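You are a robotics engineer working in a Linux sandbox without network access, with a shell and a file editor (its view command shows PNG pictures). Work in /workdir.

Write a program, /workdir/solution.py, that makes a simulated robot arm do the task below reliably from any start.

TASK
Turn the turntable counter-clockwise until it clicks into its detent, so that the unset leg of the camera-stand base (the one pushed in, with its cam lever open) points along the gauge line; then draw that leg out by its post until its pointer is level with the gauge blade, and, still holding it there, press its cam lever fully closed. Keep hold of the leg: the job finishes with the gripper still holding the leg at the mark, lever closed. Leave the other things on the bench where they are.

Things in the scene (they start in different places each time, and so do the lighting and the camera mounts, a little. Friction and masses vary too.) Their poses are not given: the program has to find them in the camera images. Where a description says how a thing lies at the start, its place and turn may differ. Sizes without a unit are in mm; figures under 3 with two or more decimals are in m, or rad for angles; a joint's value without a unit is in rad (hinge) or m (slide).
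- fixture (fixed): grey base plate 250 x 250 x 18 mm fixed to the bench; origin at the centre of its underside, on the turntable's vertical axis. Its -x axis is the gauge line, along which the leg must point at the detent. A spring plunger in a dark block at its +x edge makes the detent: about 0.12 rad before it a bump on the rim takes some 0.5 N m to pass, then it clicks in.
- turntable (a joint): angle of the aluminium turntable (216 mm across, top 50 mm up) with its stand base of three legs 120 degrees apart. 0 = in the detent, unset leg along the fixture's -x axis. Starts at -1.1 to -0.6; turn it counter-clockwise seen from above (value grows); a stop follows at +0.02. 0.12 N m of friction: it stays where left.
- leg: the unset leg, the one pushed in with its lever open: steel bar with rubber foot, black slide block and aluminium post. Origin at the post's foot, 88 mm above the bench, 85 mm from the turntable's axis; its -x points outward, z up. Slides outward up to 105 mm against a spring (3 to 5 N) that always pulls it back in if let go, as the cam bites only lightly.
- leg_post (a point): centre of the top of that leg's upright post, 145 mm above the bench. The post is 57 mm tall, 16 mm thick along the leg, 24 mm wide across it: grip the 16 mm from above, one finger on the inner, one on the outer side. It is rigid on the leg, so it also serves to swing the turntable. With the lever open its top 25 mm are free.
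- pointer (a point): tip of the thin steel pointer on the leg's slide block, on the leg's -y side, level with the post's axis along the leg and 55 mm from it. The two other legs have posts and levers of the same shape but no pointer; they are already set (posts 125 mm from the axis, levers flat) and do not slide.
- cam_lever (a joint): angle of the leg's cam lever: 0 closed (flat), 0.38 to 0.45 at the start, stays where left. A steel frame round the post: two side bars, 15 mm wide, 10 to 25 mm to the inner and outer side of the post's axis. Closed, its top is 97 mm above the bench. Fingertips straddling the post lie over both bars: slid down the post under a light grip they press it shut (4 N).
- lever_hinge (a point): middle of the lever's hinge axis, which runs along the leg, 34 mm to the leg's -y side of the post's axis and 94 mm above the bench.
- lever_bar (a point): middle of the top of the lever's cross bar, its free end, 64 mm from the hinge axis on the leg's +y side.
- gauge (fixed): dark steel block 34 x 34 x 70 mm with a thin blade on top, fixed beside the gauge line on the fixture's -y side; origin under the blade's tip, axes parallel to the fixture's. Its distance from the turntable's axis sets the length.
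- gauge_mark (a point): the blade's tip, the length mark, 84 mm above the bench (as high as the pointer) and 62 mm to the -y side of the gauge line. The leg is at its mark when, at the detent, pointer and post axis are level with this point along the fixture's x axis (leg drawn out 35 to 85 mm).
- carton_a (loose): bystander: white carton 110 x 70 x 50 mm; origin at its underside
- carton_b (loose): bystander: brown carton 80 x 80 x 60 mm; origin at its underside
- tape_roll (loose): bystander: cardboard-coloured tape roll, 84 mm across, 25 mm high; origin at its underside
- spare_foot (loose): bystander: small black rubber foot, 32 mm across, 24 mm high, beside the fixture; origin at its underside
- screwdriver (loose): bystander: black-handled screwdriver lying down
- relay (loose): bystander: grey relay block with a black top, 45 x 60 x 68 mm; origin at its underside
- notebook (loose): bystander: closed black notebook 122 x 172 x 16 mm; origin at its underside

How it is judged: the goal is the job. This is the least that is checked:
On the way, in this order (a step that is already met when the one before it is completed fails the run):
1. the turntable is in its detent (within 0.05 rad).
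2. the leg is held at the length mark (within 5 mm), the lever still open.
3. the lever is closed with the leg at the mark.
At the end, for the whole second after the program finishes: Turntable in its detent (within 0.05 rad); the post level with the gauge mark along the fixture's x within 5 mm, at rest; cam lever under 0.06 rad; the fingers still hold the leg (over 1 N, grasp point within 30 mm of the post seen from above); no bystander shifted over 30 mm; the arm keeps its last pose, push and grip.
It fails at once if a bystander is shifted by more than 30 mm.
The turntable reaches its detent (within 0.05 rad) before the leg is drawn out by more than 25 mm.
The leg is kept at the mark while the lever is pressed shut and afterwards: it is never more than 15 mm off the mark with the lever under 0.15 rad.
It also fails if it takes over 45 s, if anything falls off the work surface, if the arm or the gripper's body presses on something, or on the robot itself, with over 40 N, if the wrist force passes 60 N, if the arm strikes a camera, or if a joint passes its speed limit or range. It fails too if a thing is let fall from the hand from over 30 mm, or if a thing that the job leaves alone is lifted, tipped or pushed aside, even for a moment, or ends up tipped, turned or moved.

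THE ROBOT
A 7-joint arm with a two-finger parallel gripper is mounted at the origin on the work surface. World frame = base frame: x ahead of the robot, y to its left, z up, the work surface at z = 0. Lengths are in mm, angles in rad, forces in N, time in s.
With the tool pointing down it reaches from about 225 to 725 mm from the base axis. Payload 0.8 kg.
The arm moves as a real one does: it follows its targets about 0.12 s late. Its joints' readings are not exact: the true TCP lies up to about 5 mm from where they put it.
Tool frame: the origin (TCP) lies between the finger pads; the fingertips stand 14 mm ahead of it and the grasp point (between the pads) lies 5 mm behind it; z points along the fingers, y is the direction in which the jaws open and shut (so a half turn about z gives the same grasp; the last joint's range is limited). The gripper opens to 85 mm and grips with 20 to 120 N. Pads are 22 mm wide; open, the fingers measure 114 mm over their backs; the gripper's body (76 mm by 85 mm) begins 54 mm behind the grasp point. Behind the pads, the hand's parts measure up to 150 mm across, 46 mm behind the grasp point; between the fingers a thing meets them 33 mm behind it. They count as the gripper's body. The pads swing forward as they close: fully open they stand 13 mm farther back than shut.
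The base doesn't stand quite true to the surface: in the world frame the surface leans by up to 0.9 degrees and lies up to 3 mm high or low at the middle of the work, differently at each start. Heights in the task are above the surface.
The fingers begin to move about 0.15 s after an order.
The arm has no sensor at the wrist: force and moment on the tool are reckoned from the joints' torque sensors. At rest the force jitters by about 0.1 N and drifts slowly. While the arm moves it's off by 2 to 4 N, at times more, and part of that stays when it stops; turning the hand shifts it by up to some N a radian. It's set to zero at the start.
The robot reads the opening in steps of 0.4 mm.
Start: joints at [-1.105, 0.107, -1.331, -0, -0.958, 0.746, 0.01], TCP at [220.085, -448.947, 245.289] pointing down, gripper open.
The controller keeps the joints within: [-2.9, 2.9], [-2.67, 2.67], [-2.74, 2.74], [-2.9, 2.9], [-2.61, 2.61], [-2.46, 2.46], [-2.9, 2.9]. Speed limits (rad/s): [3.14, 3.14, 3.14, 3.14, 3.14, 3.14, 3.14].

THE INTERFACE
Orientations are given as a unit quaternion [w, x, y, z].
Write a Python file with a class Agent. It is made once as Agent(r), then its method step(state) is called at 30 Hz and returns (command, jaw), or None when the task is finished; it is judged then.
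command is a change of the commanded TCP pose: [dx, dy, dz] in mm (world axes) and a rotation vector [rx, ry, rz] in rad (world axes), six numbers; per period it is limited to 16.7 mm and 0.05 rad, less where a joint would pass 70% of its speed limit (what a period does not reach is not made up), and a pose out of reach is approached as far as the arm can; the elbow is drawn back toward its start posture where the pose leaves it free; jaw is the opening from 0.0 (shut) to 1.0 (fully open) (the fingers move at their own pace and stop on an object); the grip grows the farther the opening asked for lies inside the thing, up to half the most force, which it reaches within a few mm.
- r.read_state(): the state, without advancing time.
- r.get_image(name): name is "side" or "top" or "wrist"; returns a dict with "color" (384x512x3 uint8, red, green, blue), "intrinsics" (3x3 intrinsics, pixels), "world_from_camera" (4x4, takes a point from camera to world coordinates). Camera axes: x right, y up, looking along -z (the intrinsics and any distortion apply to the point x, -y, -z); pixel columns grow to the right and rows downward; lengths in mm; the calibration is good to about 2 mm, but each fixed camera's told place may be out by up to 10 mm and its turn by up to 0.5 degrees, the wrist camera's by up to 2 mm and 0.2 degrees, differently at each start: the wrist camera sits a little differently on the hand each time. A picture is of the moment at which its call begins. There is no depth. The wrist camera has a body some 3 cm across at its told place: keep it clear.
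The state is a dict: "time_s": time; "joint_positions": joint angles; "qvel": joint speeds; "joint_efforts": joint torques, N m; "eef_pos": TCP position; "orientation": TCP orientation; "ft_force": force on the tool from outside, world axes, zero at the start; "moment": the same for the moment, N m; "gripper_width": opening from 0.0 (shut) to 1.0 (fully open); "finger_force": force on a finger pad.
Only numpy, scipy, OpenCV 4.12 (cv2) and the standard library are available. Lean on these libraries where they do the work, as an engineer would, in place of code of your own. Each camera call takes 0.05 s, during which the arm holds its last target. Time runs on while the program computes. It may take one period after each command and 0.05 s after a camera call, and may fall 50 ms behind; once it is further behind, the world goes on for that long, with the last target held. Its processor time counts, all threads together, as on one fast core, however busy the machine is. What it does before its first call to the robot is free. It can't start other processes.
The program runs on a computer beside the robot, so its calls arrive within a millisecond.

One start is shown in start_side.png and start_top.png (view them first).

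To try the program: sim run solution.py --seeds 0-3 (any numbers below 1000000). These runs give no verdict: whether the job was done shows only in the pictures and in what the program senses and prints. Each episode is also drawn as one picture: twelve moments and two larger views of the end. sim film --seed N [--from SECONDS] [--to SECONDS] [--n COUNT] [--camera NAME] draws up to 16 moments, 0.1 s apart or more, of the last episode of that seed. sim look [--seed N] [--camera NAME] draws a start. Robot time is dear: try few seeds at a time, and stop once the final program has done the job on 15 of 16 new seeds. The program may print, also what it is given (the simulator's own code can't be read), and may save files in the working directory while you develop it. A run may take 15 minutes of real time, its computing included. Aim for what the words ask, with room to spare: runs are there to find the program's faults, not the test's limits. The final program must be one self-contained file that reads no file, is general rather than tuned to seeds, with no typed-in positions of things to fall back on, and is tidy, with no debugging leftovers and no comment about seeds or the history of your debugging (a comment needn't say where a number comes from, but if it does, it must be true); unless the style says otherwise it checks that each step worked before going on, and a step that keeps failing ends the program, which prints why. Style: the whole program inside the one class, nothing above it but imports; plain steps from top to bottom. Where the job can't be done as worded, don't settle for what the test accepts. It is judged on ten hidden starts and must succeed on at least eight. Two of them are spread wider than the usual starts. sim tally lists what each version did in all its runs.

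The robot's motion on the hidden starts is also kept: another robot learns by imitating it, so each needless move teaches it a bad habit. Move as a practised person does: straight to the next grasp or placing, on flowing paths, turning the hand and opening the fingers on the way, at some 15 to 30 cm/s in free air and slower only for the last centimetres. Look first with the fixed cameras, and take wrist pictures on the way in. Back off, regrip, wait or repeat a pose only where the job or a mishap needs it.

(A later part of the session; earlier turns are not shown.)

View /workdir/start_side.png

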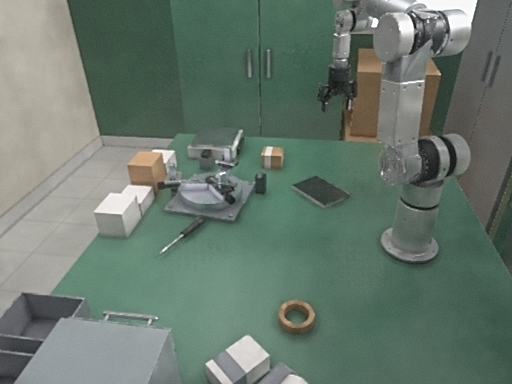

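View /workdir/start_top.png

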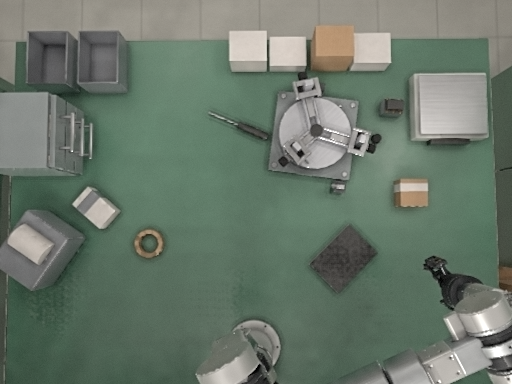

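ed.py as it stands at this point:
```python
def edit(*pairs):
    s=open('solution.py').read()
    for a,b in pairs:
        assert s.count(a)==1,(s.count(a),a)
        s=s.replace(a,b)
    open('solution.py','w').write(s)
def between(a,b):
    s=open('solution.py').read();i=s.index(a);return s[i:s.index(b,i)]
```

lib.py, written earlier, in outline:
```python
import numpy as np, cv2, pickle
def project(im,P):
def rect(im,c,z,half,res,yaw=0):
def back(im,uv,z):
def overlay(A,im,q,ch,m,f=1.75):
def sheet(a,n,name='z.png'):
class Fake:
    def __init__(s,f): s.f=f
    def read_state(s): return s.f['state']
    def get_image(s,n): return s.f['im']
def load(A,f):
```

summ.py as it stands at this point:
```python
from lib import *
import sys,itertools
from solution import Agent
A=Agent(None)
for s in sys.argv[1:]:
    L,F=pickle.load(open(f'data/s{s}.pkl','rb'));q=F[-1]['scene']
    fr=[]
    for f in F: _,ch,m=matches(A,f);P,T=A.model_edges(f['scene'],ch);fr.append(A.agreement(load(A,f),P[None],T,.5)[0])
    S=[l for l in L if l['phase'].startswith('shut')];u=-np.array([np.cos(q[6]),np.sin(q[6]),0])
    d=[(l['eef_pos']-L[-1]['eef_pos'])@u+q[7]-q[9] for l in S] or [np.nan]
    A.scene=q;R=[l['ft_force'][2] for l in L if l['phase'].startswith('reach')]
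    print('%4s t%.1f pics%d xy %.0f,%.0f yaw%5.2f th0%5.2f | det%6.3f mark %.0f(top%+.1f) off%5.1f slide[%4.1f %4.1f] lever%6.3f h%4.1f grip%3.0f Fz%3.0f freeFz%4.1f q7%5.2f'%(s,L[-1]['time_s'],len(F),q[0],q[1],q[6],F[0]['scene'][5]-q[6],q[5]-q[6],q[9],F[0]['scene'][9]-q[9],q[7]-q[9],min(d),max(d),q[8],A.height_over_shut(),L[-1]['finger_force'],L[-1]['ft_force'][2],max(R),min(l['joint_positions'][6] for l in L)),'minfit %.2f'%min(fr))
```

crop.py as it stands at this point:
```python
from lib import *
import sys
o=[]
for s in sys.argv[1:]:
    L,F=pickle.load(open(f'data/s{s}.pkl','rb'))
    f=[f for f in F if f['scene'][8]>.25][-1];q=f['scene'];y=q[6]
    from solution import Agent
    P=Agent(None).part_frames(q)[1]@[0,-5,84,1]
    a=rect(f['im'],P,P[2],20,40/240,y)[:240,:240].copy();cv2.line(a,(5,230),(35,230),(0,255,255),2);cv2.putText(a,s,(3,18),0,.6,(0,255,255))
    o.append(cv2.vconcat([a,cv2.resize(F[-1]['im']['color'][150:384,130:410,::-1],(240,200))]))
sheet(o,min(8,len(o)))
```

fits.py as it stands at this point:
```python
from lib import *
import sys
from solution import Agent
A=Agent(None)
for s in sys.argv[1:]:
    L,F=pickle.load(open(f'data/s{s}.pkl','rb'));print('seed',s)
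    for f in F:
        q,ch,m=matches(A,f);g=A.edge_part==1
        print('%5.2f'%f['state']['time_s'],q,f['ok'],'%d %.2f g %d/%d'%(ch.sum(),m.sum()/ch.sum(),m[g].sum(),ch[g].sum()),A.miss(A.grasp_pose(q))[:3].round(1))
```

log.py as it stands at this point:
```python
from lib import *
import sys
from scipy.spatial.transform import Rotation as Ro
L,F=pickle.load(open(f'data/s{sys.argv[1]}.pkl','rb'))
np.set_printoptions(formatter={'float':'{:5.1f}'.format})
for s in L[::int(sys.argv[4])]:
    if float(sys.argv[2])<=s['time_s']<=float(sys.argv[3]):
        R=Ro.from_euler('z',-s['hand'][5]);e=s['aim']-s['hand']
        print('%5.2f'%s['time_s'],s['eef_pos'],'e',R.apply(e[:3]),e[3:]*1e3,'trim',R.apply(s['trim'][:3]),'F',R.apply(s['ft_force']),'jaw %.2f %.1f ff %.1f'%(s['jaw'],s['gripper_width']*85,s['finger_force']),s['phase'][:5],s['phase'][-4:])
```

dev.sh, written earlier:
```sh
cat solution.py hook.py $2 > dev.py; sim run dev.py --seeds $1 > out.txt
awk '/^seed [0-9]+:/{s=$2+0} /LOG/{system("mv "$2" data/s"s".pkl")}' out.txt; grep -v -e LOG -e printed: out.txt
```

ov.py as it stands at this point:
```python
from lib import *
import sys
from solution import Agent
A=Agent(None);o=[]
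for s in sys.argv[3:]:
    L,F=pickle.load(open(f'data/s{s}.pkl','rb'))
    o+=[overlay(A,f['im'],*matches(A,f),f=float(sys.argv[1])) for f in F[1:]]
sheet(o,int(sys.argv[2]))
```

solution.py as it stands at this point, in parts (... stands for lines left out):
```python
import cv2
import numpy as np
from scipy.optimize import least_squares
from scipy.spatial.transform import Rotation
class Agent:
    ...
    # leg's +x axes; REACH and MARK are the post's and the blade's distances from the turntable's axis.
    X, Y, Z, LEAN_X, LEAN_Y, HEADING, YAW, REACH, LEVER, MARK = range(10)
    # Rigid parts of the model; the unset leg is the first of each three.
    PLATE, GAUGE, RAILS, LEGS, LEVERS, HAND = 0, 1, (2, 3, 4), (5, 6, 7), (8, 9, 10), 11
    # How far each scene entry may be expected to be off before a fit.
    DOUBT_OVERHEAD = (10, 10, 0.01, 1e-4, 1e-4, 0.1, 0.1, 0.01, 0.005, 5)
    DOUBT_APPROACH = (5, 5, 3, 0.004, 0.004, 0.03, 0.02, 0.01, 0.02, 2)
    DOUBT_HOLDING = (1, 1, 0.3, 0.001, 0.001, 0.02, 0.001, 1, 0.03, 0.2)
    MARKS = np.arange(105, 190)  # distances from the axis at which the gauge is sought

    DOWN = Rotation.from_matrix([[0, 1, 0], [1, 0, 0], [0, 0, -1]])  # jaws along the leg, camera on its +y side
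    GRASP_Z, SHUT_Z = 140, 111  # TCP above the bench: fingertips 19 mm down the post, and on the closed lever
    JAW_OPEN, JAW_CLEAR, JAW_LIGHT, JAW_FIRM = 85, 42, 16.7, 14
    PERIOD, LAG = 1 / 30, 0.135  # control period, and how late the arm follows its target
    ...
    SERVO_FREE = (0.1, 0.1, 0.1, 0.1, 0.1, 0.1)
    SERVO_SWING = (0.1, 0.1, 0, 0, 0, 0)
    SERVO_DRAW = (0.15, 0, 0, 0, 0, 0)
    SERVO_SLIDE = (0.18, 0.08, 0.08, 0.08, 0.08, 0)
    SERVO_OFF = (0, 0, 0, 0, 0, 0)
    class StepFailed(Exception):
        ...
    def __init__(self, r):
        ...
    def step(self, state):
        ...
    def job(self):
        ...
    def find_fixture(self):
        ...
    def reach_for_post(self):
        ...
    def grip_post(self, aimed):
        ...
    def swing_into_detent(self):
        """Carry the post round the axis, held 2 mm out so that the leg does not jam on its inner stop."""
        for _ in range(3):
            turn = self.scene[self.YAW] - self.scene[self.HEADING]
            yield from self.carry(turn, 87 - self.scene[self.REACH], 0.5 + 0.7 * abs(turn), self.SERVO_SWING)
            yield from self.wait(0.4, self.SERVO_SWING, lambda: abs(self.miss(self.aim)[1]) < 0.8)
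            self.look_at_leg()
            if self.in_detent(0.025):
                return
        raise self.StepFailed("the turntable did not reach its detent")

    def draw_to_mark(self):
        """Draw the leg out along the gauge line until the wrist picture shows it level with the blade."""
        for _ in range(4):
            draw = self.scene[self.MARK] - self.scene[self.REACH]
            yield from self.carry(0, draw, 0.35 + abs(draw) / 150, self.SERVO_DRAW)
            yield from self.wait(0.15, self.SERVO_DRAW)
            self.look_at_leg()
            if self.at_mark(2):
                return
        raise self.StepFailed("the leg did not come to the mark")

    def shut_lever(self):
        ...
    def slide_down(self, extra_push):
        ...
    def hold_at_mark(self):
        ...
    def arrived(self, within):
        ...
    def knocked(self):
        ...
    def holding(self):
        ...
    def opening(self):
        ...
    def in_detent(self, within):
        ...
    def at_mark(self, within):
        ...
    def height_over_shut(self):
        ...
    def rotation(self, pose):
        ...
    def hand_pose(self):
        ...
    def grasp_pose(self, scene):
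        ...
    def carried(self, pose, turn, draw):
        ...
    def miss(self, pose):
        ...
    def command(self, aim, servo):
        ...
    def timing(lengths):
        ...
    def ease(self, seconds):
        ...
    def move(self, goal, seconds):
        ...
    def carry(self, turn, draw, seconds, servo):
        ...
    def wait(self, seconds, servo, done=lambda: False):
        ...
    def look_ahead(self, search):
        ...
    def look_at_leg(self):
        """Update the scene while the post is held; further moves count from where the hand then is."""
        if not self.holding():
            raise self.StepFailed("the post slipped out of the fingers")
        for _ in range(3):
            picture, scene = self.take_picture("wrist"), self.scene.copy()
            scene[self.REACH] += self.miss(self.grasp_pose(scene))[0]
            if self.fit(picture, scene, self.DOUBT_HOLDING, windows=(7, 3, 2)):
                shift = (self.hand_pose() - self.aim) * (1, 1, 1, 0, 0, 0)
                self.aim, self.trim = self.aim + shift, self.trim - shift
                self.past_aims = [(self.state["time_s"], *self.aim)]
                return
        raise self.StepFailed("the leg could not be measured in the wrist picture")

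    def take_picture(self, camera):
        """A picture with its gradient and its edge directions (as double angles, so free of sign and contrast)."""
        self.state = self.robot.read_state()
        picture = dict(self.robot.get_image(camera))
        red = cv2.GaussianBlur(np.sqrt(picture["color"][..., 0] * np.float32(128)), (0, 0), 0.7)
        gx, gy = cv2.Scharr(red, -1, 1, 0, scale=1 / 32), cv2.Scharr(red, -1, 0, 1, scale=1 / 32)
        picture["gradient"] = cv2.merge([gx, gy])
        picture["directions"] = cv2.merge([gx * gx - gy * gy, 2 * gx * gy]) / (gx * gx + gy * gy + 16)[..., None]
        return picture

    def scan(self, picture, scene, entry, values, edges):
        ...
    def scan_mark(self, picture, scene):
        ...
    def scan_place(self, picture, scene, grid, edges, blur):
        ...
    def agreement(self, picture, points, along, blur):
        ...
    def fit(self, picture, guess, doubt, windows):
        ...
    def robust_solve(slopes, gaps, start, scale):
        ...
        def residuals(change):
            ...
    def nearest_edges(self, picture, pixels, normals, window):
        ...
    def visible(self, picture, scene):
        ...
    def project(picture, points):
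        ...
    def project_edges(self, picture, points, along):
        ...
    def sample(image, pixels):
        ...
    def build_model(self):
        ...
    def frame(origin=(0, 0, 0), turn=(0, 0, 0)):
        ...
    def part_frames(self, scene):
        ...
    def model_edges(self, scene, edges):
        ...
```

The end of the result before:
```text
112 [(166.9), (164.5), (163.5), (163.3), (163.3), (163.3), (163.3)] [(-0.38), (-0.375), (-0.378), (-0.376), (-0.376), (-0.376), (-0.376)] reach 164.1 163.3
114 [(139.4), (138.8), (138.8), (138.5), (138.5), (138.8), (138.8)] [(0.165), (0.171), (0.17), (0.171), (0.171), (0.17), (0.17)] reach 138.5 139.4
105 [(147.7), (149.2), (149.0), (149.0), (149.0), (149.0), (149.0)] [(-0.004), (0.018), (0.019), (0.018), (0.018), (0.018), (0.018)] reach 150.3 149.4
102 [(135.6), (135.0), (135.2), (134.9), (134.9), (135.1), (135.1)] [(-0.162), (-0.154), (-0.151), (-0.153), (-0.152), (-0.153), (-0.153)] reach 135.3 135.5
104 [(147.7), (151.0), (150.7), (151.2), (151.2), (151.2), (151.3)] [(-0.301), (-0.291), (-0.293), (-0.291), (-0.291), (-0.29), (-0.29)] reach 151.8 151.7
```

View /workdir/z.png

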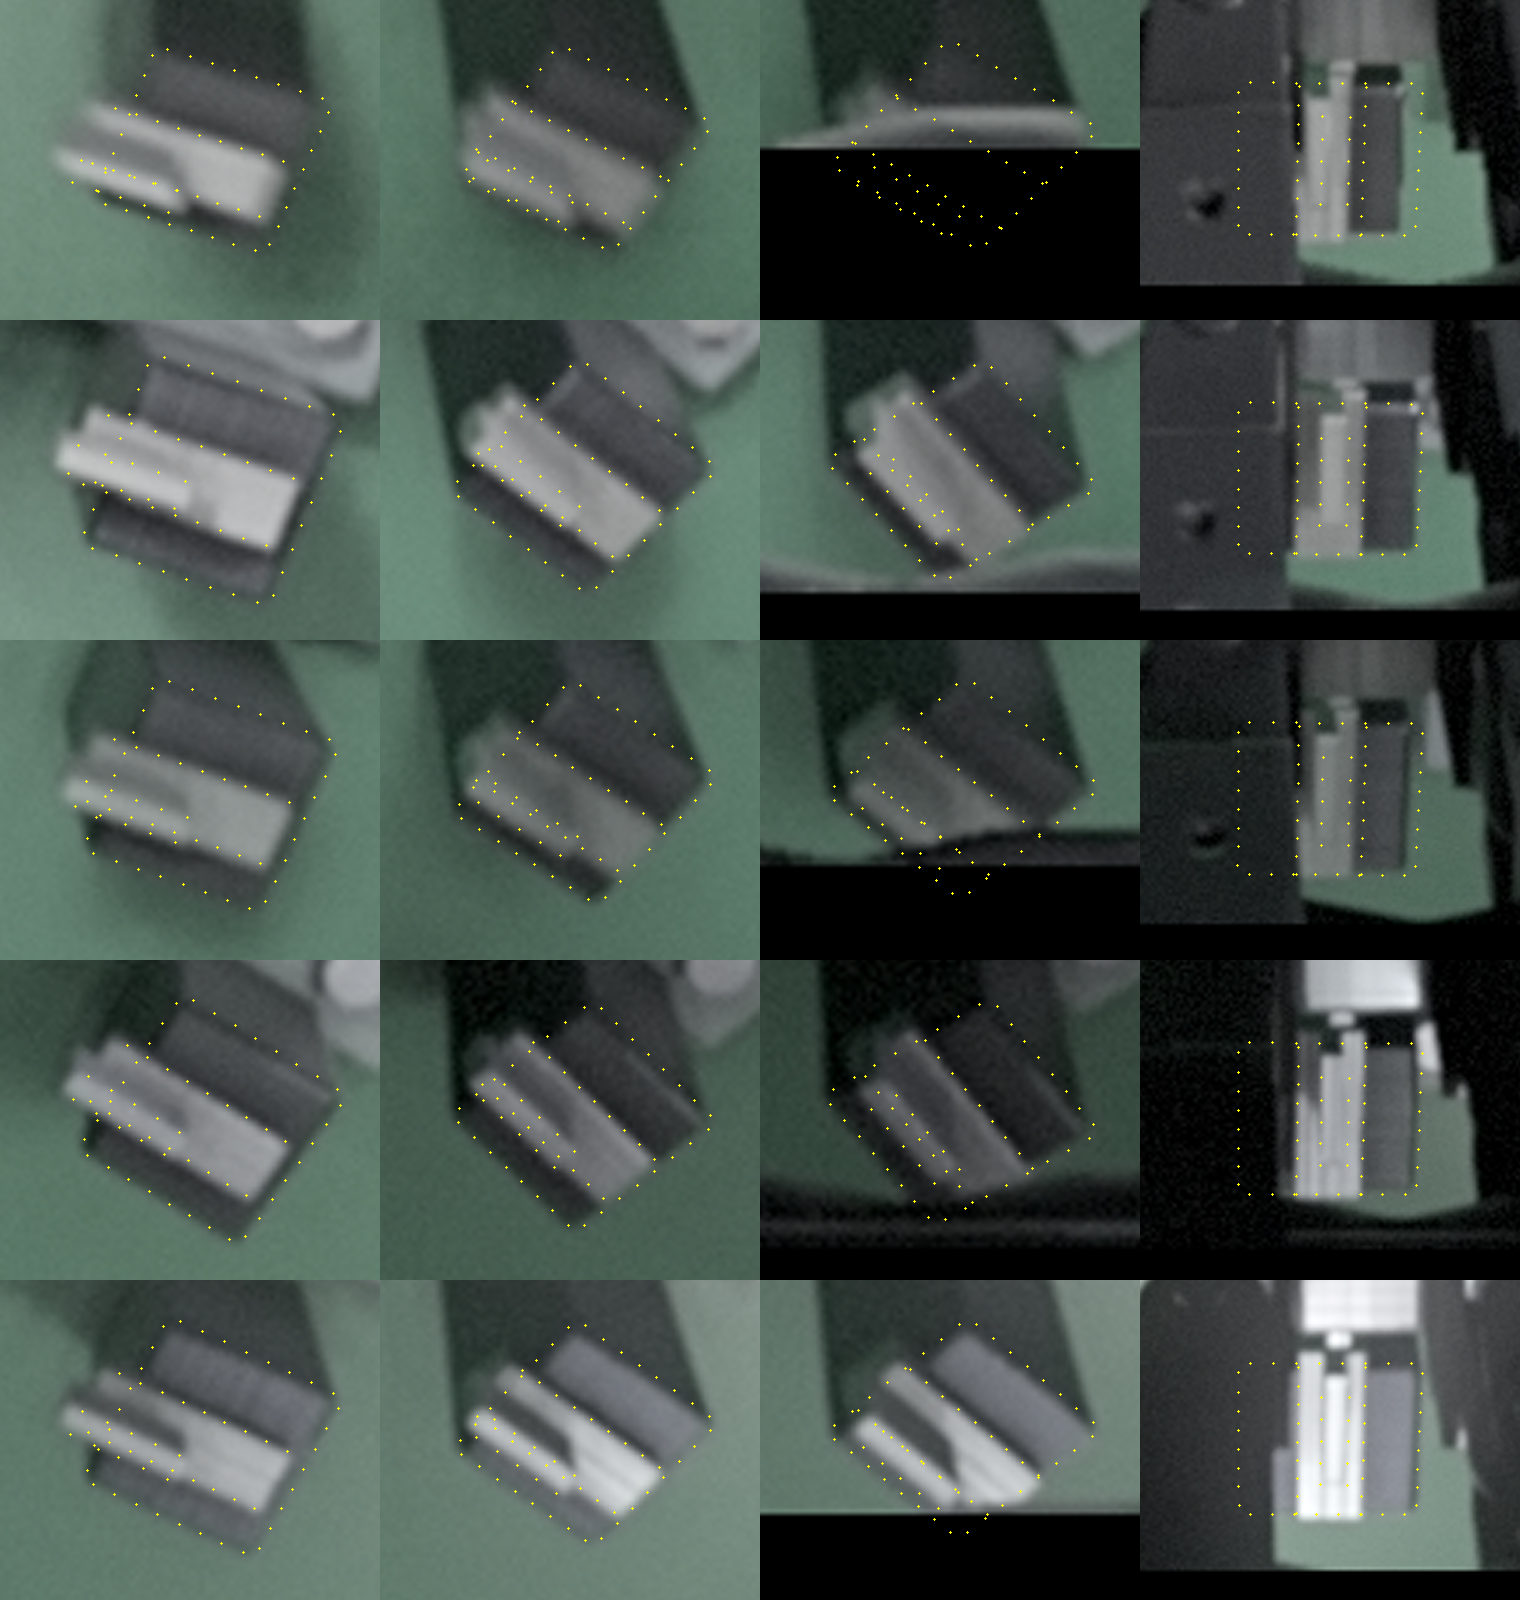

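```bash
cd /workdir; cat > e5.py <<'E'
from ed import *
edit(('''            self.look_at_leg()
            if self.at_mark(2):
''','''            self.read_gauge(self.look_at_leg())
            if self.at_mark(3):  # what is left is taken out as the fingers start down the post
'''),
('''        """Update the scene while the post is held; further moves count from where the hand then is."""''','''        """Update the scene while the post is held and return the picture; moves go on from where the hand is."""'''),
('''*self.aim)]
                return
''','''*self.aim)]
                return picture
'''),
('''    def take_picture''','''    def read_gauge(self, picture):
        """Correct the mark close up: between the fingers, the bright blade holder borders on the dark block."""
        shifts = np.arange(-4, 4.1, 0.2)
        gauge = self.part_frames(self.scene)[self.GAUGE]
        border = np.array([[(6 - shift, y, 76.5, 1) for y in range(-38, -17)] for shift in shifts]) @ gauge[:3].T
        pixels = self.project(picture, border)
        outward = self.project(picture, border - gauge[:3, 0]) - pixels
        brightening = np.sum(self.sample(picture["gradient"], pixels) * outward, axis=(1, 2))
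        self.scene[self.MARK] += shifts[np.argmax(brightening)]

    def take_picture'''),
('0.001, 1, 0.03, 0.2)','0.001, 1, 0.03, 0.01)'),
)
E
python3 e5.py; cat > g2.py <<'E'
from lib import *
import sys
from solution import Agent
A=Agent(None);o=[];D=[]
for s in sys.argv[1:]:
    L,F=pickle.load(open(f'data/s{s}.pkl','rb'));f=F[-2];p=load(A,f);A.scene=q=f['scene'].copy();A.read_gauge(p);D.append((int(s),q[9]-F[-3]['scene'][9],q[7]-q[9]))
    P=A.part_frames(q)[1]@[0,-5,88,1];a=rect(p,P,P[2],20,40/240,q[6])[:240,:240].copy();a=cv2.convertScaleAbs(a,alpha=230/np.percentile(a,97))
    t=np.linalg.inv(A.part_frames(q)[1])@A.part_frames(q)[5]@[0,-55,84,1];x=int(120+6*t[0])
    cv2.line(a,(x,25),(x,45),(0,0,255));cv2.line(a,(120,170),(120,200),(0,0,255));cv2.line(a,(5,230),(35,230),(0,255,255),2);cv2.putText(a,s,(3,18),0,.6,(0,255,255));o.append(a)
D=np.array(D);print(D.T.round(1),D.mean(0));sheet(o,8)
E
python3 g2.py {100..115} {3..10}
```

View /workdir/z.png

```text
[[100.  101.  102.  103.  104.  105.  106.  107.  108.  109.  110.  111.  112.  113.  114.  115.    3.    4.    5.    6.    7.    8.    9.   10. ]
 [  2.1   0.4   0.6   0.2   0.2   1.8   0.1  -0.1   0.4   0.3  -0.4   0.2   2.6   0.2   0.3   0.6   0.7   1.6  -0.1  -0.8   1.    1.6   0.7   0.3]
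 [ -1.5   0.   -0.2   0.3   0.4  -0.5   0.3   0.9   0.2   0.3   1.1  -0.   -1.8   0.3  -0.3  -0.6  -0.6  -0.9   0.1   1.2   0.3  -1.1  -0.3   0. ]] [73.833  0.604 -0.098]
```

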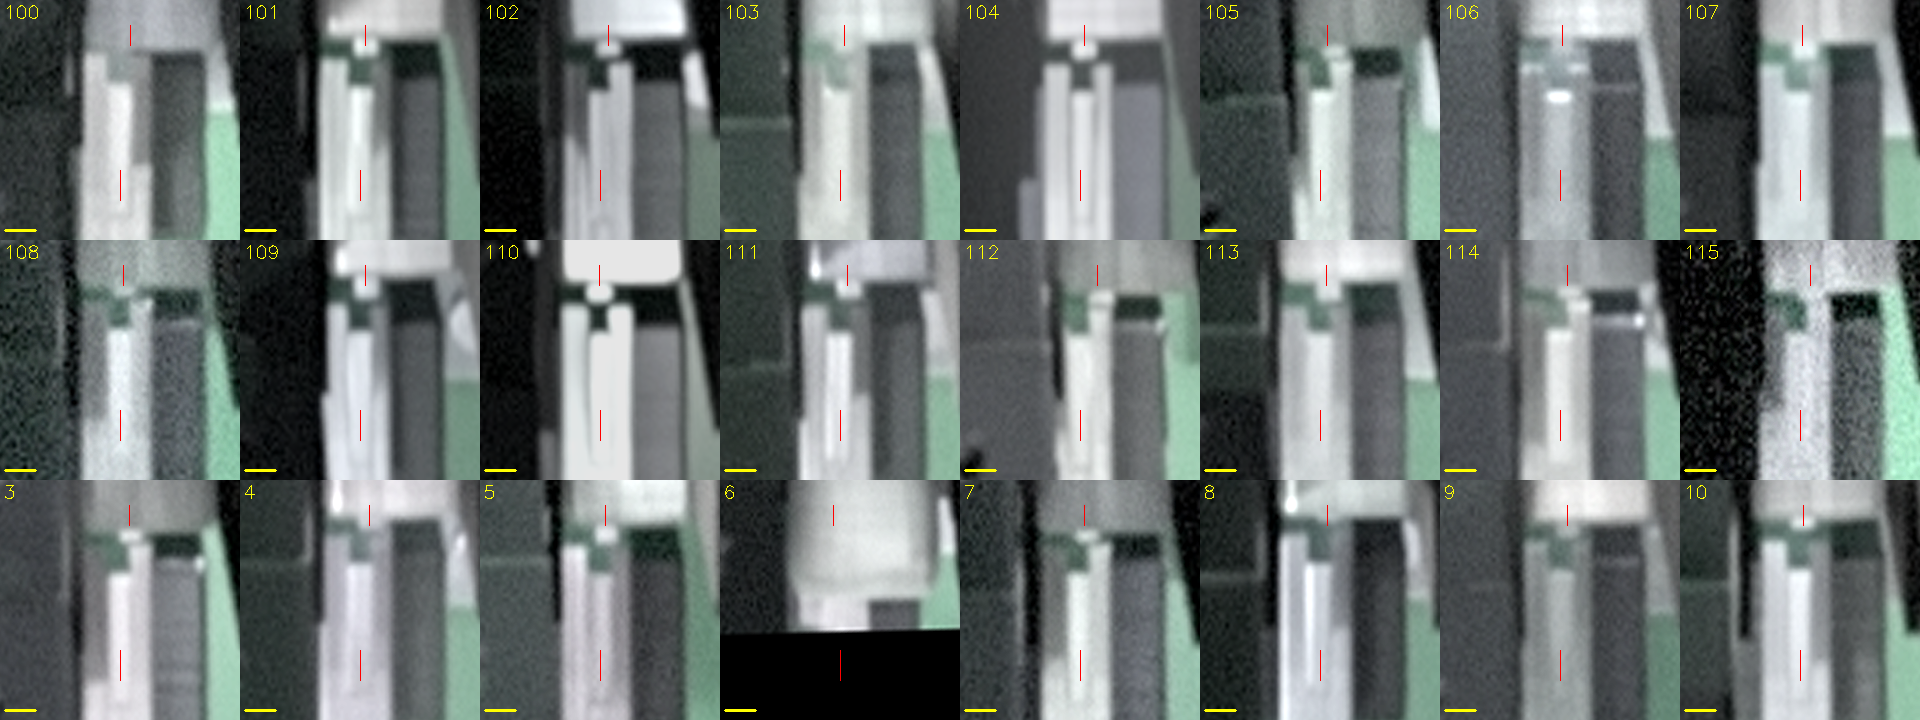

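```bash
cd /workdir; python3 - <<'E'
from ed import *
edit(('''        shifts = np.arange(-4, 4.1, 0.2)
''','''        if self.height_over_shut() < 20:  # from lower down, the post hides the gauge
            return
        shifts = np.arange(-4, 4.1, 0.2)
'''))
E
awk 'length>120' solution.py; md5sum solution.py; bash dev.sh 200-207 > o1.txt; bash dev.sh 208-215 >> o1.txt; grep -v -e drawn o1.txt | sed 's/peaks.*: {/{/' | grep -v ' run$' | paste - -; python3 summ.py {200..215}; python3 crop.py {200..215}
```

View /workdir/z.png

```text
87b0c1baeae7bfab17d74444e3d4df3a  solution.py
seed 200: ran (9.38 s, 0.27 s of it while the program computed)	  {'wrist_N': 14.5, 'joint_speed': 0.46}
seed 201: ran (9.27 s, 0.26 s of it while the program computed)	  {'wrist_N': 14.8, 'joint_speed': 0.38}
seed 202: ran (8.8 s, 0.25 s of it while the program computed)	  {'wrist_N': 17.17, 'joint_speed': 0.47}
seed 203: ran (9.43 s, 0.18 s of it while the program computed)	  {'wrist_N': 16.32, 'joint_speed': 0.39}
seed 204: ran (9.77 s, 0.25 s of it while the program computed)	  {'wrist_N': 15.66, 'joint_speed': 0.35}
seed 205: ran (9.15 s, 0.17 s of it while the program computed)	  {'wrist_N': 14.5, 'joint_speed': 0.44}
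seed 206: ran (9.08 s, 0.23 s of it while the program computed)	  {'wrist_N': 14.8, 'joint_speed': 0.41}
seed 207: ran (8.95 s, 0.23 s of it while the program computed)	  {'wrist_N': 14.31, 'joint_speed': 0.41}
seed 208: ran (9.9 s, 0.18 s of it while the program computed)	  {'wrist_N': 17.47, 'joint_speed': 0.45}
seed 209: ran (9.82 s, 0.21 s of it while the program computed)	  {'wrist_N': 15.65, 'joint_speed': 0.45}
seed 210: ran (8.82 s, 0.2 s of it while the program computed)	  {'wrist_N': 13.46, 'joint_speed': 0.39}
seed 211: ran (9.82 s, 0.23 s of it while the program computed)	  {'wrist_N': 14.83, 'joint_speed': 0.46}
seed 212: ran (8.96 s, 0.14 s of it while the program computed)	  {'wrist_N': 15.27, 'joint_speed': 0.46}
seed 213: ran (10.08 s, 0.23 s of it while the program computed)	  {'wrist_N': 16.01, 'joint_speed': 0.44}
seed 214: ran (9.58 s, 0.23 s of it while the program computed)	  {'wrist_N': 16.86, 'joint_speed': 0.44}
seed 215: ran (8.82 s, 0.23 s of it while the program computed)	  {'wrist_N': 14.0, 'joint_speed': 0.37}
 200 t8.0 pics10 xy 637,-64 yaw-0.25 th0-1.08 | det 0.018 mark 141(top+2.3) off  0.1 slide[-1.9  0.1] lever 0.002 h 1.6 grip 59 Fz  6 freeFz 1.3 q7-1.41 minfit 0.47
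 201 t7.9 pics10 xy 614,38 yaw 0.08 th0-0.67 | det 0.016 mark 135(top-0.5) off  0.4 slide[-1.1  2.1] lever 0.023 h 1.0 grip 59 Fz  6 freeFz 2.0 q7-1.62 minfit 0.50
 202 t7.5 pics10 xy 517,-121 yaw 0.16 th0-1.00 | det 0.012 mark 154(top+1.1) off -0.2 slide[-1.2  1.5] lever-0.005 h 1.3 grip 59 Fz 11 freeFz 1.0 q7-2.11 minfit 0.54
 203 t8.1 pics10 xy 635,58 yaw-0.20 th0-0.75 | det 0.014 mark 154(top+0.6) off  0.3 slide[-1.6  0.9] lever 0.018 h 2.3 grip 59 Fz  7 freeFz 1.0 q7-1.24 minfit 0.46
 204 t8.4 pics10 xy 584,169 yaw-0.21 th0-0.62 | det 0.013 mark 169(top+0.0) off  0.5 slide[-0.9  0.6] lever 0.028 h 1.3 grip 59 Fz  7 freeFz 1.7 q7-1.01 minfit 0.48
 205 t7.8 pics10 xy 623,-167 yaw-0.24 th0-0.92 | det 0.017 mark 149(top-0.6) off  0.3 slide[-1.4  0.4] lever 0.009 h 0.1 grip 59 Fz  6 freeFz 2.8 q7-1.62 minfit 0.50
 206 t7.7 pics10 xy 549,-6 yaw-0.13 th0-0.79 | det 0.015 mark 125(top-1.3) off  0.6 slide[-1.0  2.0] lever 0.024 h 1.1 grip 59 Fz  6 freeFz 3.1 q7-1.43 minfit 0.47
 207 t7.6 pics10 xy 572,-46 yaw 0.06 th0-0.77 | det 0.014 mark 129(top-0.9) off  0.6 slide[-0.9  0.8] lever 0.006 h 0.2 grip 59 Fz  4 freeFz 1.2 q7-1.77 minfit 0.50
 208 t8.6 pics10 xy 666,39 yaw 0.05 th0-0.97 | det-0.002 mark 123(top-0.3) off  0.8 slide[-1.1  2.8] lever 0.008 h-0.7 grip 60 Fz 12 freeFz 1.9 q7-1.59 minfit 0.48
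 209 t8.5 pics10 xy 625,-43 yaw-0.38 th0-1.05 | det 0.017 mark 163(top-1.2) off -0.2 slide[-1.8  0.4] lever 0.005 h-0.1 grip 59 Fz  7 freeFz 1.3 q7-1.22 minfit 0.46
 210 t7.5 pics10 xy 578,-63 yaw 0.11 th0-0.71 | det 0.010 mark 170(top-13.5) off -0.0 slide[-2.1  0.0] lever 0.011 h 0.5 grip 61 Fz  7 freeFz 0.8 q7-1.87 minfit 0.36
 211 t8.5 pics10 xy 608,66 yaw 0.12 th0-1.05 | det 0.018 mark 153(top-0.3) off  0.1 slide[-1.6  0.5] lever 0.007 h 0.1 grip 59 Fz  6 freeFz 2.4 q7-1.61 minfit 0.47
 212 t7.6 pics8 xy 595,-145 yaw 0.24 th0-1.00 | det 0.011 mark 161(top+0.0) off -0.7 slide[-0.7  1.4] lever-0.012 h 0.1 grip 61 Fz  7 freeFz 1.1 q7-2.19 minfit 0.07
 213 t8.7 pics10 xy 636,138 yaw-0.08 th0-0.97 | det 0.016 mark 150(top-1.3) off  0.3 slide[-1.4  1.3] lever 0.016 h 0.6 grip 59 Fz  9 freeFz 2.1 q7-1.26 minfit 0.46
 214 t8.2 pics10 xy 637,49 yaw 0.33 th0-0.88 | det 0.013 mark 146(top+0.1) off  0.1 slide[-1.1  1.8] lever 0.010 h 0.5 grip 59 Fz 11 freeFz 2.6 q7-1.93 minfit 0.50
 215 t7.5 pics10 xy 598,-198 yaw 0.29 th0-0.67 | det 0.018 mark 144(top-1.0) off -0.9 slide[-0.9  1.0] lever 0.005 h 1.4 grip 61 Fz  7 freeFz 1.6 q7-2.33 minfit 0.49
```

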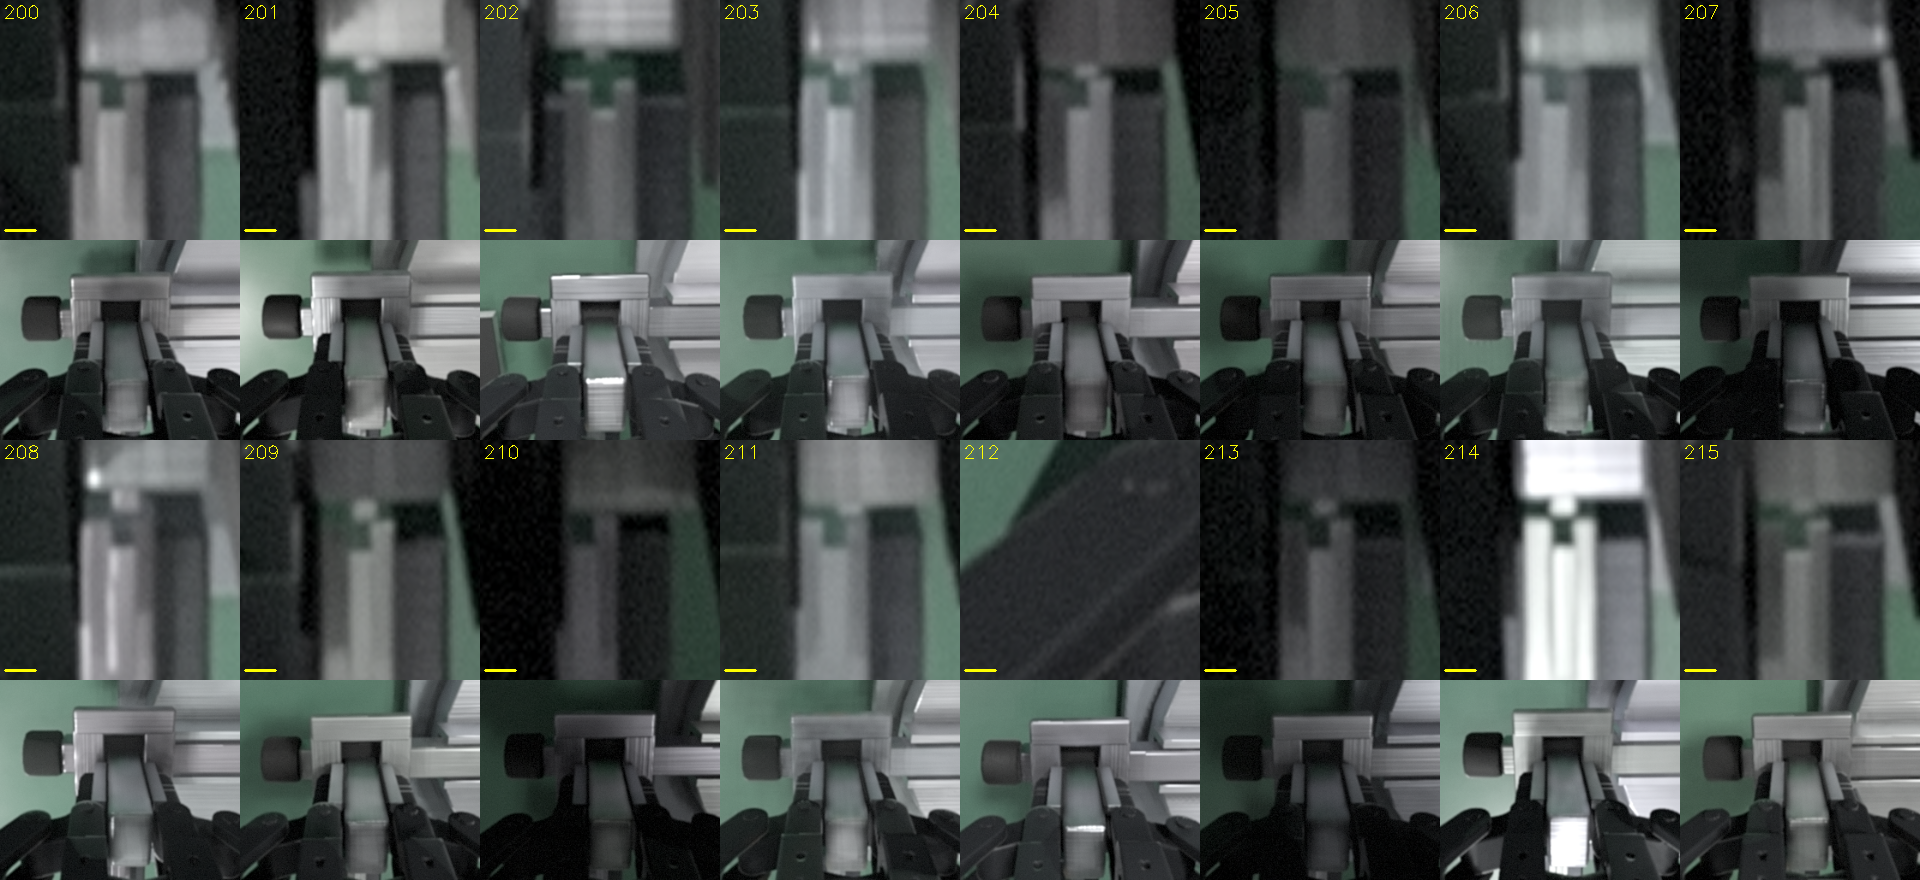

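```bash
cd /workdir; python3 fits.py 212; python3 log.py 212 3.0 8 4 | cut -c1-26,98-; python3 ov.py .9 4 212; cp z.png z2.png; python3 g2.py {200..215}; sim run solution.py --seeds 212 | tee o2.txt; cp $(grep -o '/workdir/pics/.*png' o2.txt) z3.png; sim tally | tail -20
```

View /workdir/z2.png

View /workdir/z.png

View /workdir/z3.png

```text
seed 212
 0.00 [ 598.966 -148.207    0.      -0.      -0.      -0.759    0.221   85.       0.415  161.455] True 866 0.81 g 44/58 [-12.5 476.7 -99.4]
 1.73 [ 598.966 -148.207    0.      -0.      -0.      -0.759    0.221   85.       0.415  161.455] False 364 0.08 g 0/52 [ -3.  134.2 -94.9]
 2.04 [ 598.966 -148.207    0.      -0.      -0.      -0.759    0.221   85.       0.415  161.455] False 545 0.06 g 0/33 [ -1.3  47.9 -84.2]
 2.29 [ 595.372 -142.979   -0.316   -0.008   -0.001   -0.734    0.241   84.999    0.355  159.741] True 494 0.57 g 5/11 [ -7.4   2.3 -56.2]
 2.29 [ 595.434 -142.931   -0.257   -0.009   -0.003   -0.732    0.243   84.998    0.348  160.014] True 494 0.56 g 4/11 [ -7.7   2.2 -56.4]
 4.44 [ 596.003 -145.778    0.493   -0.009   -0.003    0.227    0.243   85.948    0.257  160.014] True 275 0.58 g 0/0 [-0.2 -2.2  0.6]
 5.46 [ 595.386 -145.122    0.907   -0.008   -0.002    0.245    0.242  160.526    0.172  160.015] True 234 0.62 g 0/25 [-0.  -2.3  1.5]
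 7.61 [ 595.473 -145.396    0.852   -0.008   -0.003    0.253    0.242  160.715   -0.012  161.415] True 120 0.82 g 0/0 [-0.4 -4.3 28.9]
 3.01 [533.6 -85.2 139.9] -1.2  -2.7   0.3] jaw 14.00 36.2 ff 0.0 grip_ wait
 3.14 [533.2 -85.1 139.5] -0.8  -2.5   0.2] jaw 14.00 16.4 ff 0.4 grip_ wait
 3.27 [533.0 -85.1 139.7] -1.4  -2.6   1.4] jaw 14.00 14.9 ff 47.4 swing arry
 3.41 [531.0 -87.3 139.7] -0.9  -2.3   1.1] jaw 14.00 14.9 ff 47.5 swing arry
 3.54 [526.1 -93.3 139.6] -1.2  -1.9  -0.2] jaw 14.00 14.9 ff 47.4 swing arry
 3.67 [520.1 -102.9 139.6] -1.3   0.1  -1.3] jaw 14.00 14.9 ff 47.3 swing arry
 3.81 [514.6 -115.1 139.7] -2.1   0.2  -1.9] jaw 14.00 14.9 ff 47.2 swing arry
 3.94 [511.1 -128.8 139.7] -1.4   0.4  -1.2] jaw 14.00 14.9 ff 47.2 swing arry
 4.08 [509.8 -141.9 139.7]  0.1   0.3  -2.4] jaw 14.00 14.9 ff 47.1 swing arry
 4.21 [510.2 -151.9 139.8]  0.6   3.9  -0.5] jaw 14.00 14.9 ff 47.6 swing arry
 4.34 [511.4 -160.3 139.8]  0.6  -0.4  -1.6] jaw 14.00 14.9 ff 47.1 swing wait
 4.53 [510.7 -162.7 139.8]  0.9   0.9  -2.8] jaw 14.00 14.9 ff 47.0 draw_ arry
 4.66 [509.4 -163.4 139.8]  2.3   1.3  -3.1] jaw 14.00 14.9 ff 47.0 draw_ arry
 4.79 [501.3 -165.5 139.8]  3.2   1.2  -4.5] jaw 14.00 14.9 ff 47.1 draw_ arry
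 4.92 [487.3 -168.9 139.7]  3.7   0.6  -5.7] jaw 14.00 14.9 ff 46.9 draw_ arry
 5.06 [470.3 -173.0 139.6]  3.0   0.9  -7.4] jaw 14.00 14.9 ff 46.9 draw_ arry
 5.19 [454.0 -177.0 139.4]  3.0   0.5  -8.6] jaw 14.00 14.9 ff 46.7 draw_ arry
 5.33 [442.5 -179.8 139.4]  2.7   0.4  -8.8] jaw 14.00 14.9 ff 46.6 draw_ wait
 5.46 [438.8 -180.7 139.3]  3.1   0.5  -9.0] jaw 16.70 14.9 ff 46.7 shut_ down
 5.64 [438.5 -180.7 139.3]  3.2   0.3  -7.5] jaw 16.70 14.9 ff 47.0 shut_ down
 5.78 [437.0 -181.6 139.2]  2.5  -0.0  -0.4] jaw 16.70 16.8 ff 2.2 shut_ down
 5.91 [438.1 -182.6 137.5]  1.8  -0.0   3.9] jaw 16.70 16.8 ff 2.0 shut_ down
 6.04 [438.2 -182.8 132.2]  1.4  -0.7   4.8] jaw 16.70 16.8 ff 2.2 shut_ down
 6.17 [438.1 -182.3 128.0]  1.8   0.7   8.6] jaw 16.70 16.8 ff 3.7 shut_ down
 6.31 [438.0 -181.7 123.4]  1.6   0.6   8.3] jaw 16.70 16.8 ff 3.7 shut_ down
 6.44 [437.9 -181.1 119.2]  1.5   0.6   8.1] jaw 16.70 16.8 ff 3.8 shut_ down
 6.58 [437.8 -180.7 116.1]  1.4   0.8   7.6] jaw 16.70 16.8 ff 3.7 shut_ down
 6.71 [437.7 -180.5 114.4]  1.5   1.2   7.4] jaw 16.70 16.8 ff 3.7 shut_ down
 6.84 [437.7 -180.5 113.3]  1.3   1.7   7.4] jaw 16.70 16.8 ff 3.7 shut_ down
 6.97 [437.7 -180.4 112.2]  1.5   1.8   7.5] jaw 16.70 16.8 ff 3.7 shut_ down
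 7.11 [437.8 -180.4 111.8]  0.9   2.3   9.7] jaw 16.70 16.8 ff 4.8 shut_ down
 7.24 [438.4 -180.3 111.7]  0.8   3.4  12.8] jaw 16.70 16.8 ff 6.5 shut_ down
 7.38 [438.7 -180.2 111.6]  1.1   3.9  13.6] jaw 14.00 16.8 ff 7.2 shut_ wait
 7.51 [438.8 -180.2 111.8]  1.6   2.9   9.7] jaw 14.00 15.3 ff 61.3 shut_ wait
[[200.  201.  202.  203.  204.  205.  206.  207.  208.  209.  210.  211.  212.  213.  214.  215. ]
 [  1.2   0.4  -0.6   0.    0.2   0.4   0.8   0.4   0.    0.    2.6   0.6   1.4   0.   -0.4   0.6]
 [ -1.   -0.2   1.5   0.3   0.1  -0.2  -0.9   0.1   0.4   1.   -1.8  -0.4  -0.9   0.9   1.1   0.1]] [207.5     0.475   0.005]
seed 212: ran (8.96 s, 0.14 s of it while the program computed)
  peaks (forces smoothed over 0.04 s; joint_speed as a share of its limit): {'wrist_N': 15.27, 'joint_speed': 0.46}
seed 212 drawn, picture: /workdir/pics/film_66_212.png
1 run
versions 1-6: 19 runs
version 7, dev.py: 6 runs, on seeds 5-10; peak wrist force 37 N, highest fall 0 mm, largest shift of a thing to be left alone 0 mm
version 8, dev.py: 1 runs, on seeds 8; peak wrist force 14 N, highest fall 0 mm, largest shift of a thing to be left alone 0 mm
version 9, dev.py: 1 runs, on seeds 8; peak wrist force 14 N, highest fall 0 mm, largest shift of a thing to be left alone 0 mm
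version 10, dev.py: 1 runs, on seeds 11; peak wrist force 15 N, highest fall 0 mm, largest shift of a thing to be left alone 0 mm
version 11, dev.py: 1 runs, on seeds 11; peak wrist force 4 N, highest fall 0 mm, largest shift of a thing to be left alone 0 mm
version 12, dev.py: 1 runs, on seeds 11; peak wrist force 24 N, highest fall 0 mm, largest shift of a thing to be left alone 0 mm
version 13, dev.py: 1 runs, on seeds 11; peak wrist force 15 N, highest fall 0 mm, largest shift of a thing to be left alone 0 mm
version 14, dev.py: 1 runs, on seeds 11; peak wrist force 16 N, highest fall 0 mm, largest shift of a thing to be left alone 0 mm
version 15, dev.py: 1 runs, on seeds 11; peak wrist force 15 N, highest fall 0 mm, largest shift of a thing to be left alone 0 mm
version 16, dev.py: 16 runs, on seeds 100-115; peak wrist force 18 N, highest fall 0 mm, largest shift of a thing to be left alone 0 mm
version 17, dev.py: 16 runs, on seeds 200-215; peak wrist force 18 N, highest fall 0 mm, largest shift of a thing to be left alone 0 mm
version 18, solution.py as it stands: 1 runs, on seeds 212; peak wrist force 15 N, highest fall 0 mm, largest shift of a thing to be left alone 0 mm
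```

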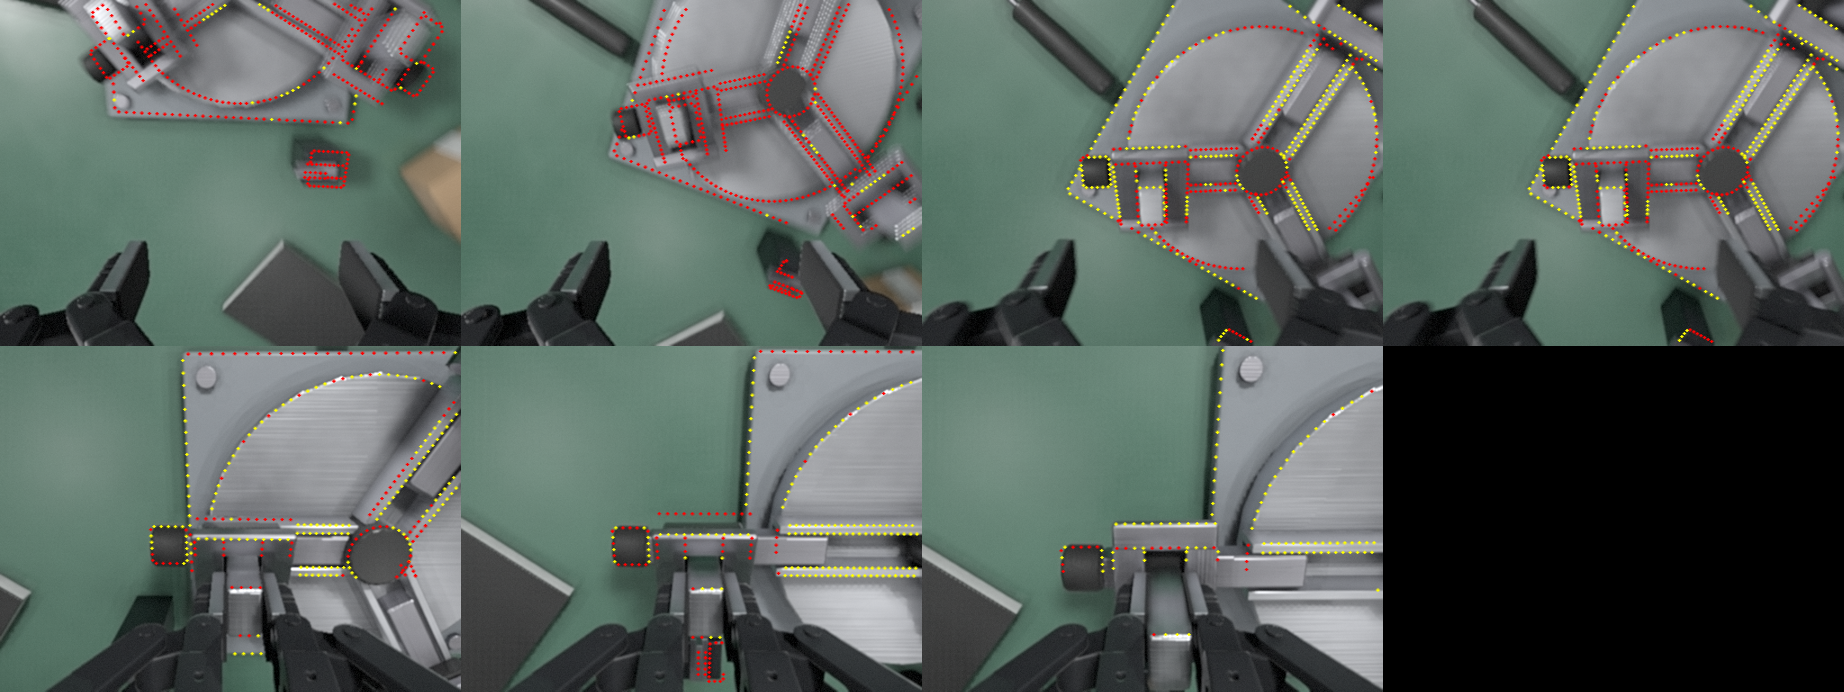

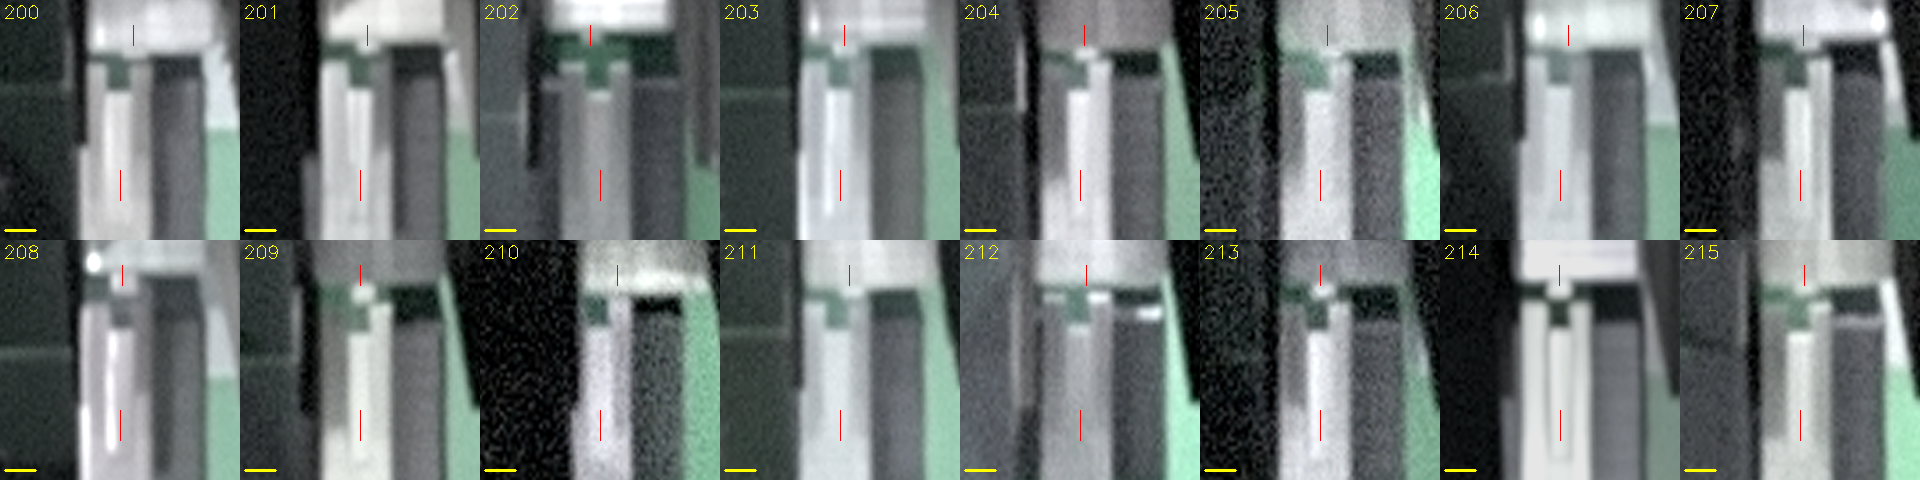

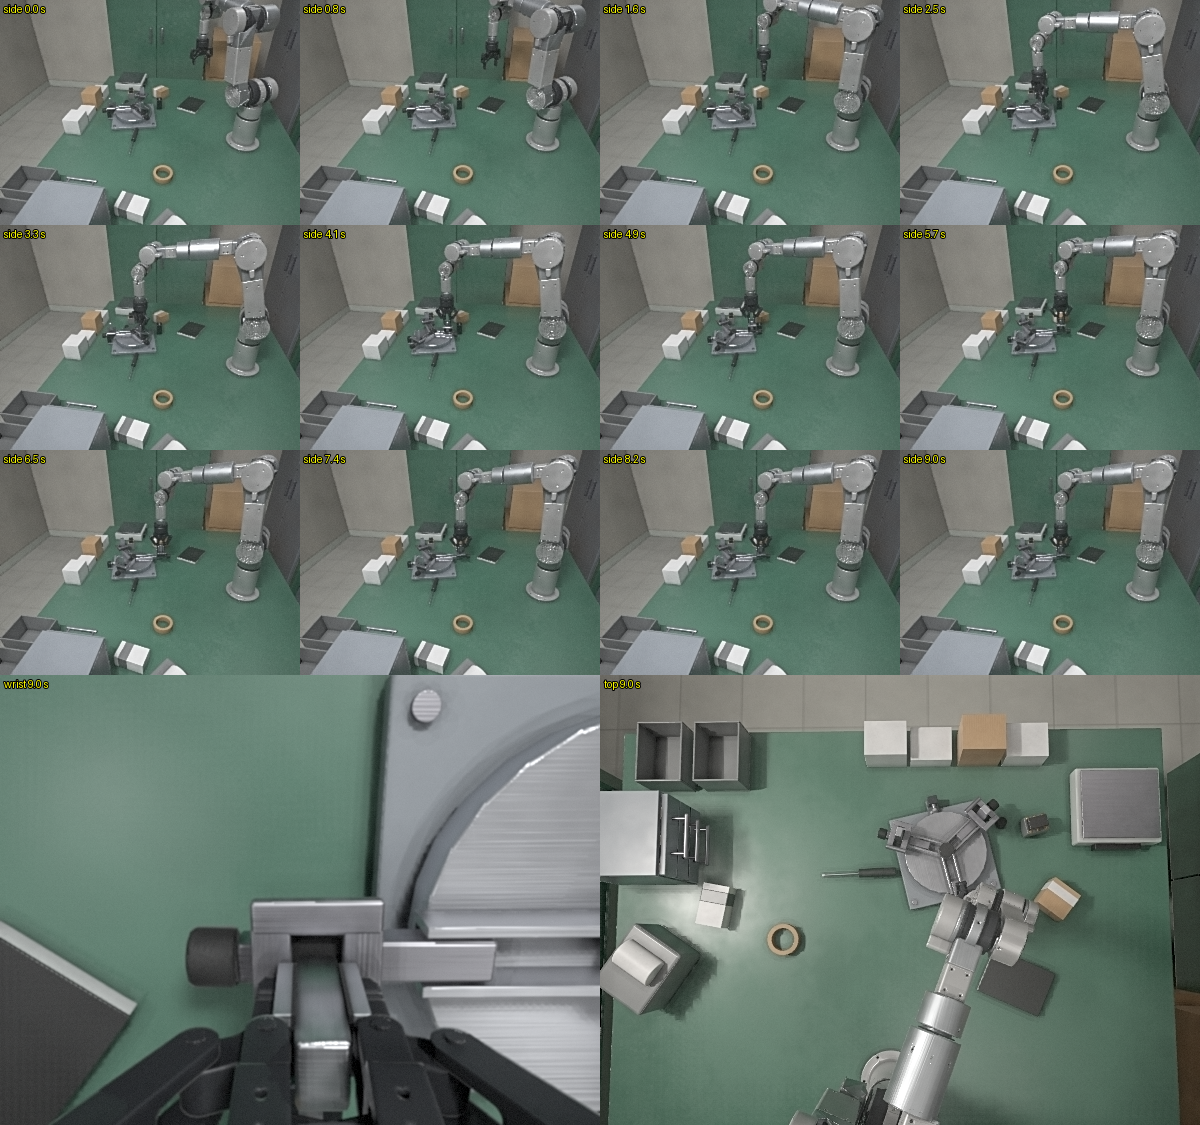

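```bash
cd /workdir; md5sum solution.py; grep -nE 'print|open\(|pickle|seed|dbg|needed' solution.py; grep -nE '^[^ ]' solution.py; wc -l solution.py; mkdir -p dev; for f in *.py *.sh *.txt z*.png data; do [ $f = solution.py ] || mv $f dev/; done; rm -rf __pycache__; ls
```

```text
87b0c1baeae7bfab17d74444e3d4df3a  solution.py
52:            print(f"Stopped: {why}.")
1:import cv2
2:import numpy as np
3:from scipy.optimize import least_squares
4:from scipy.spatial.transform import Rotation
7:class Agent:
495 solution.py
dev
pics
solution.py
start_side.png
start_top.png
```

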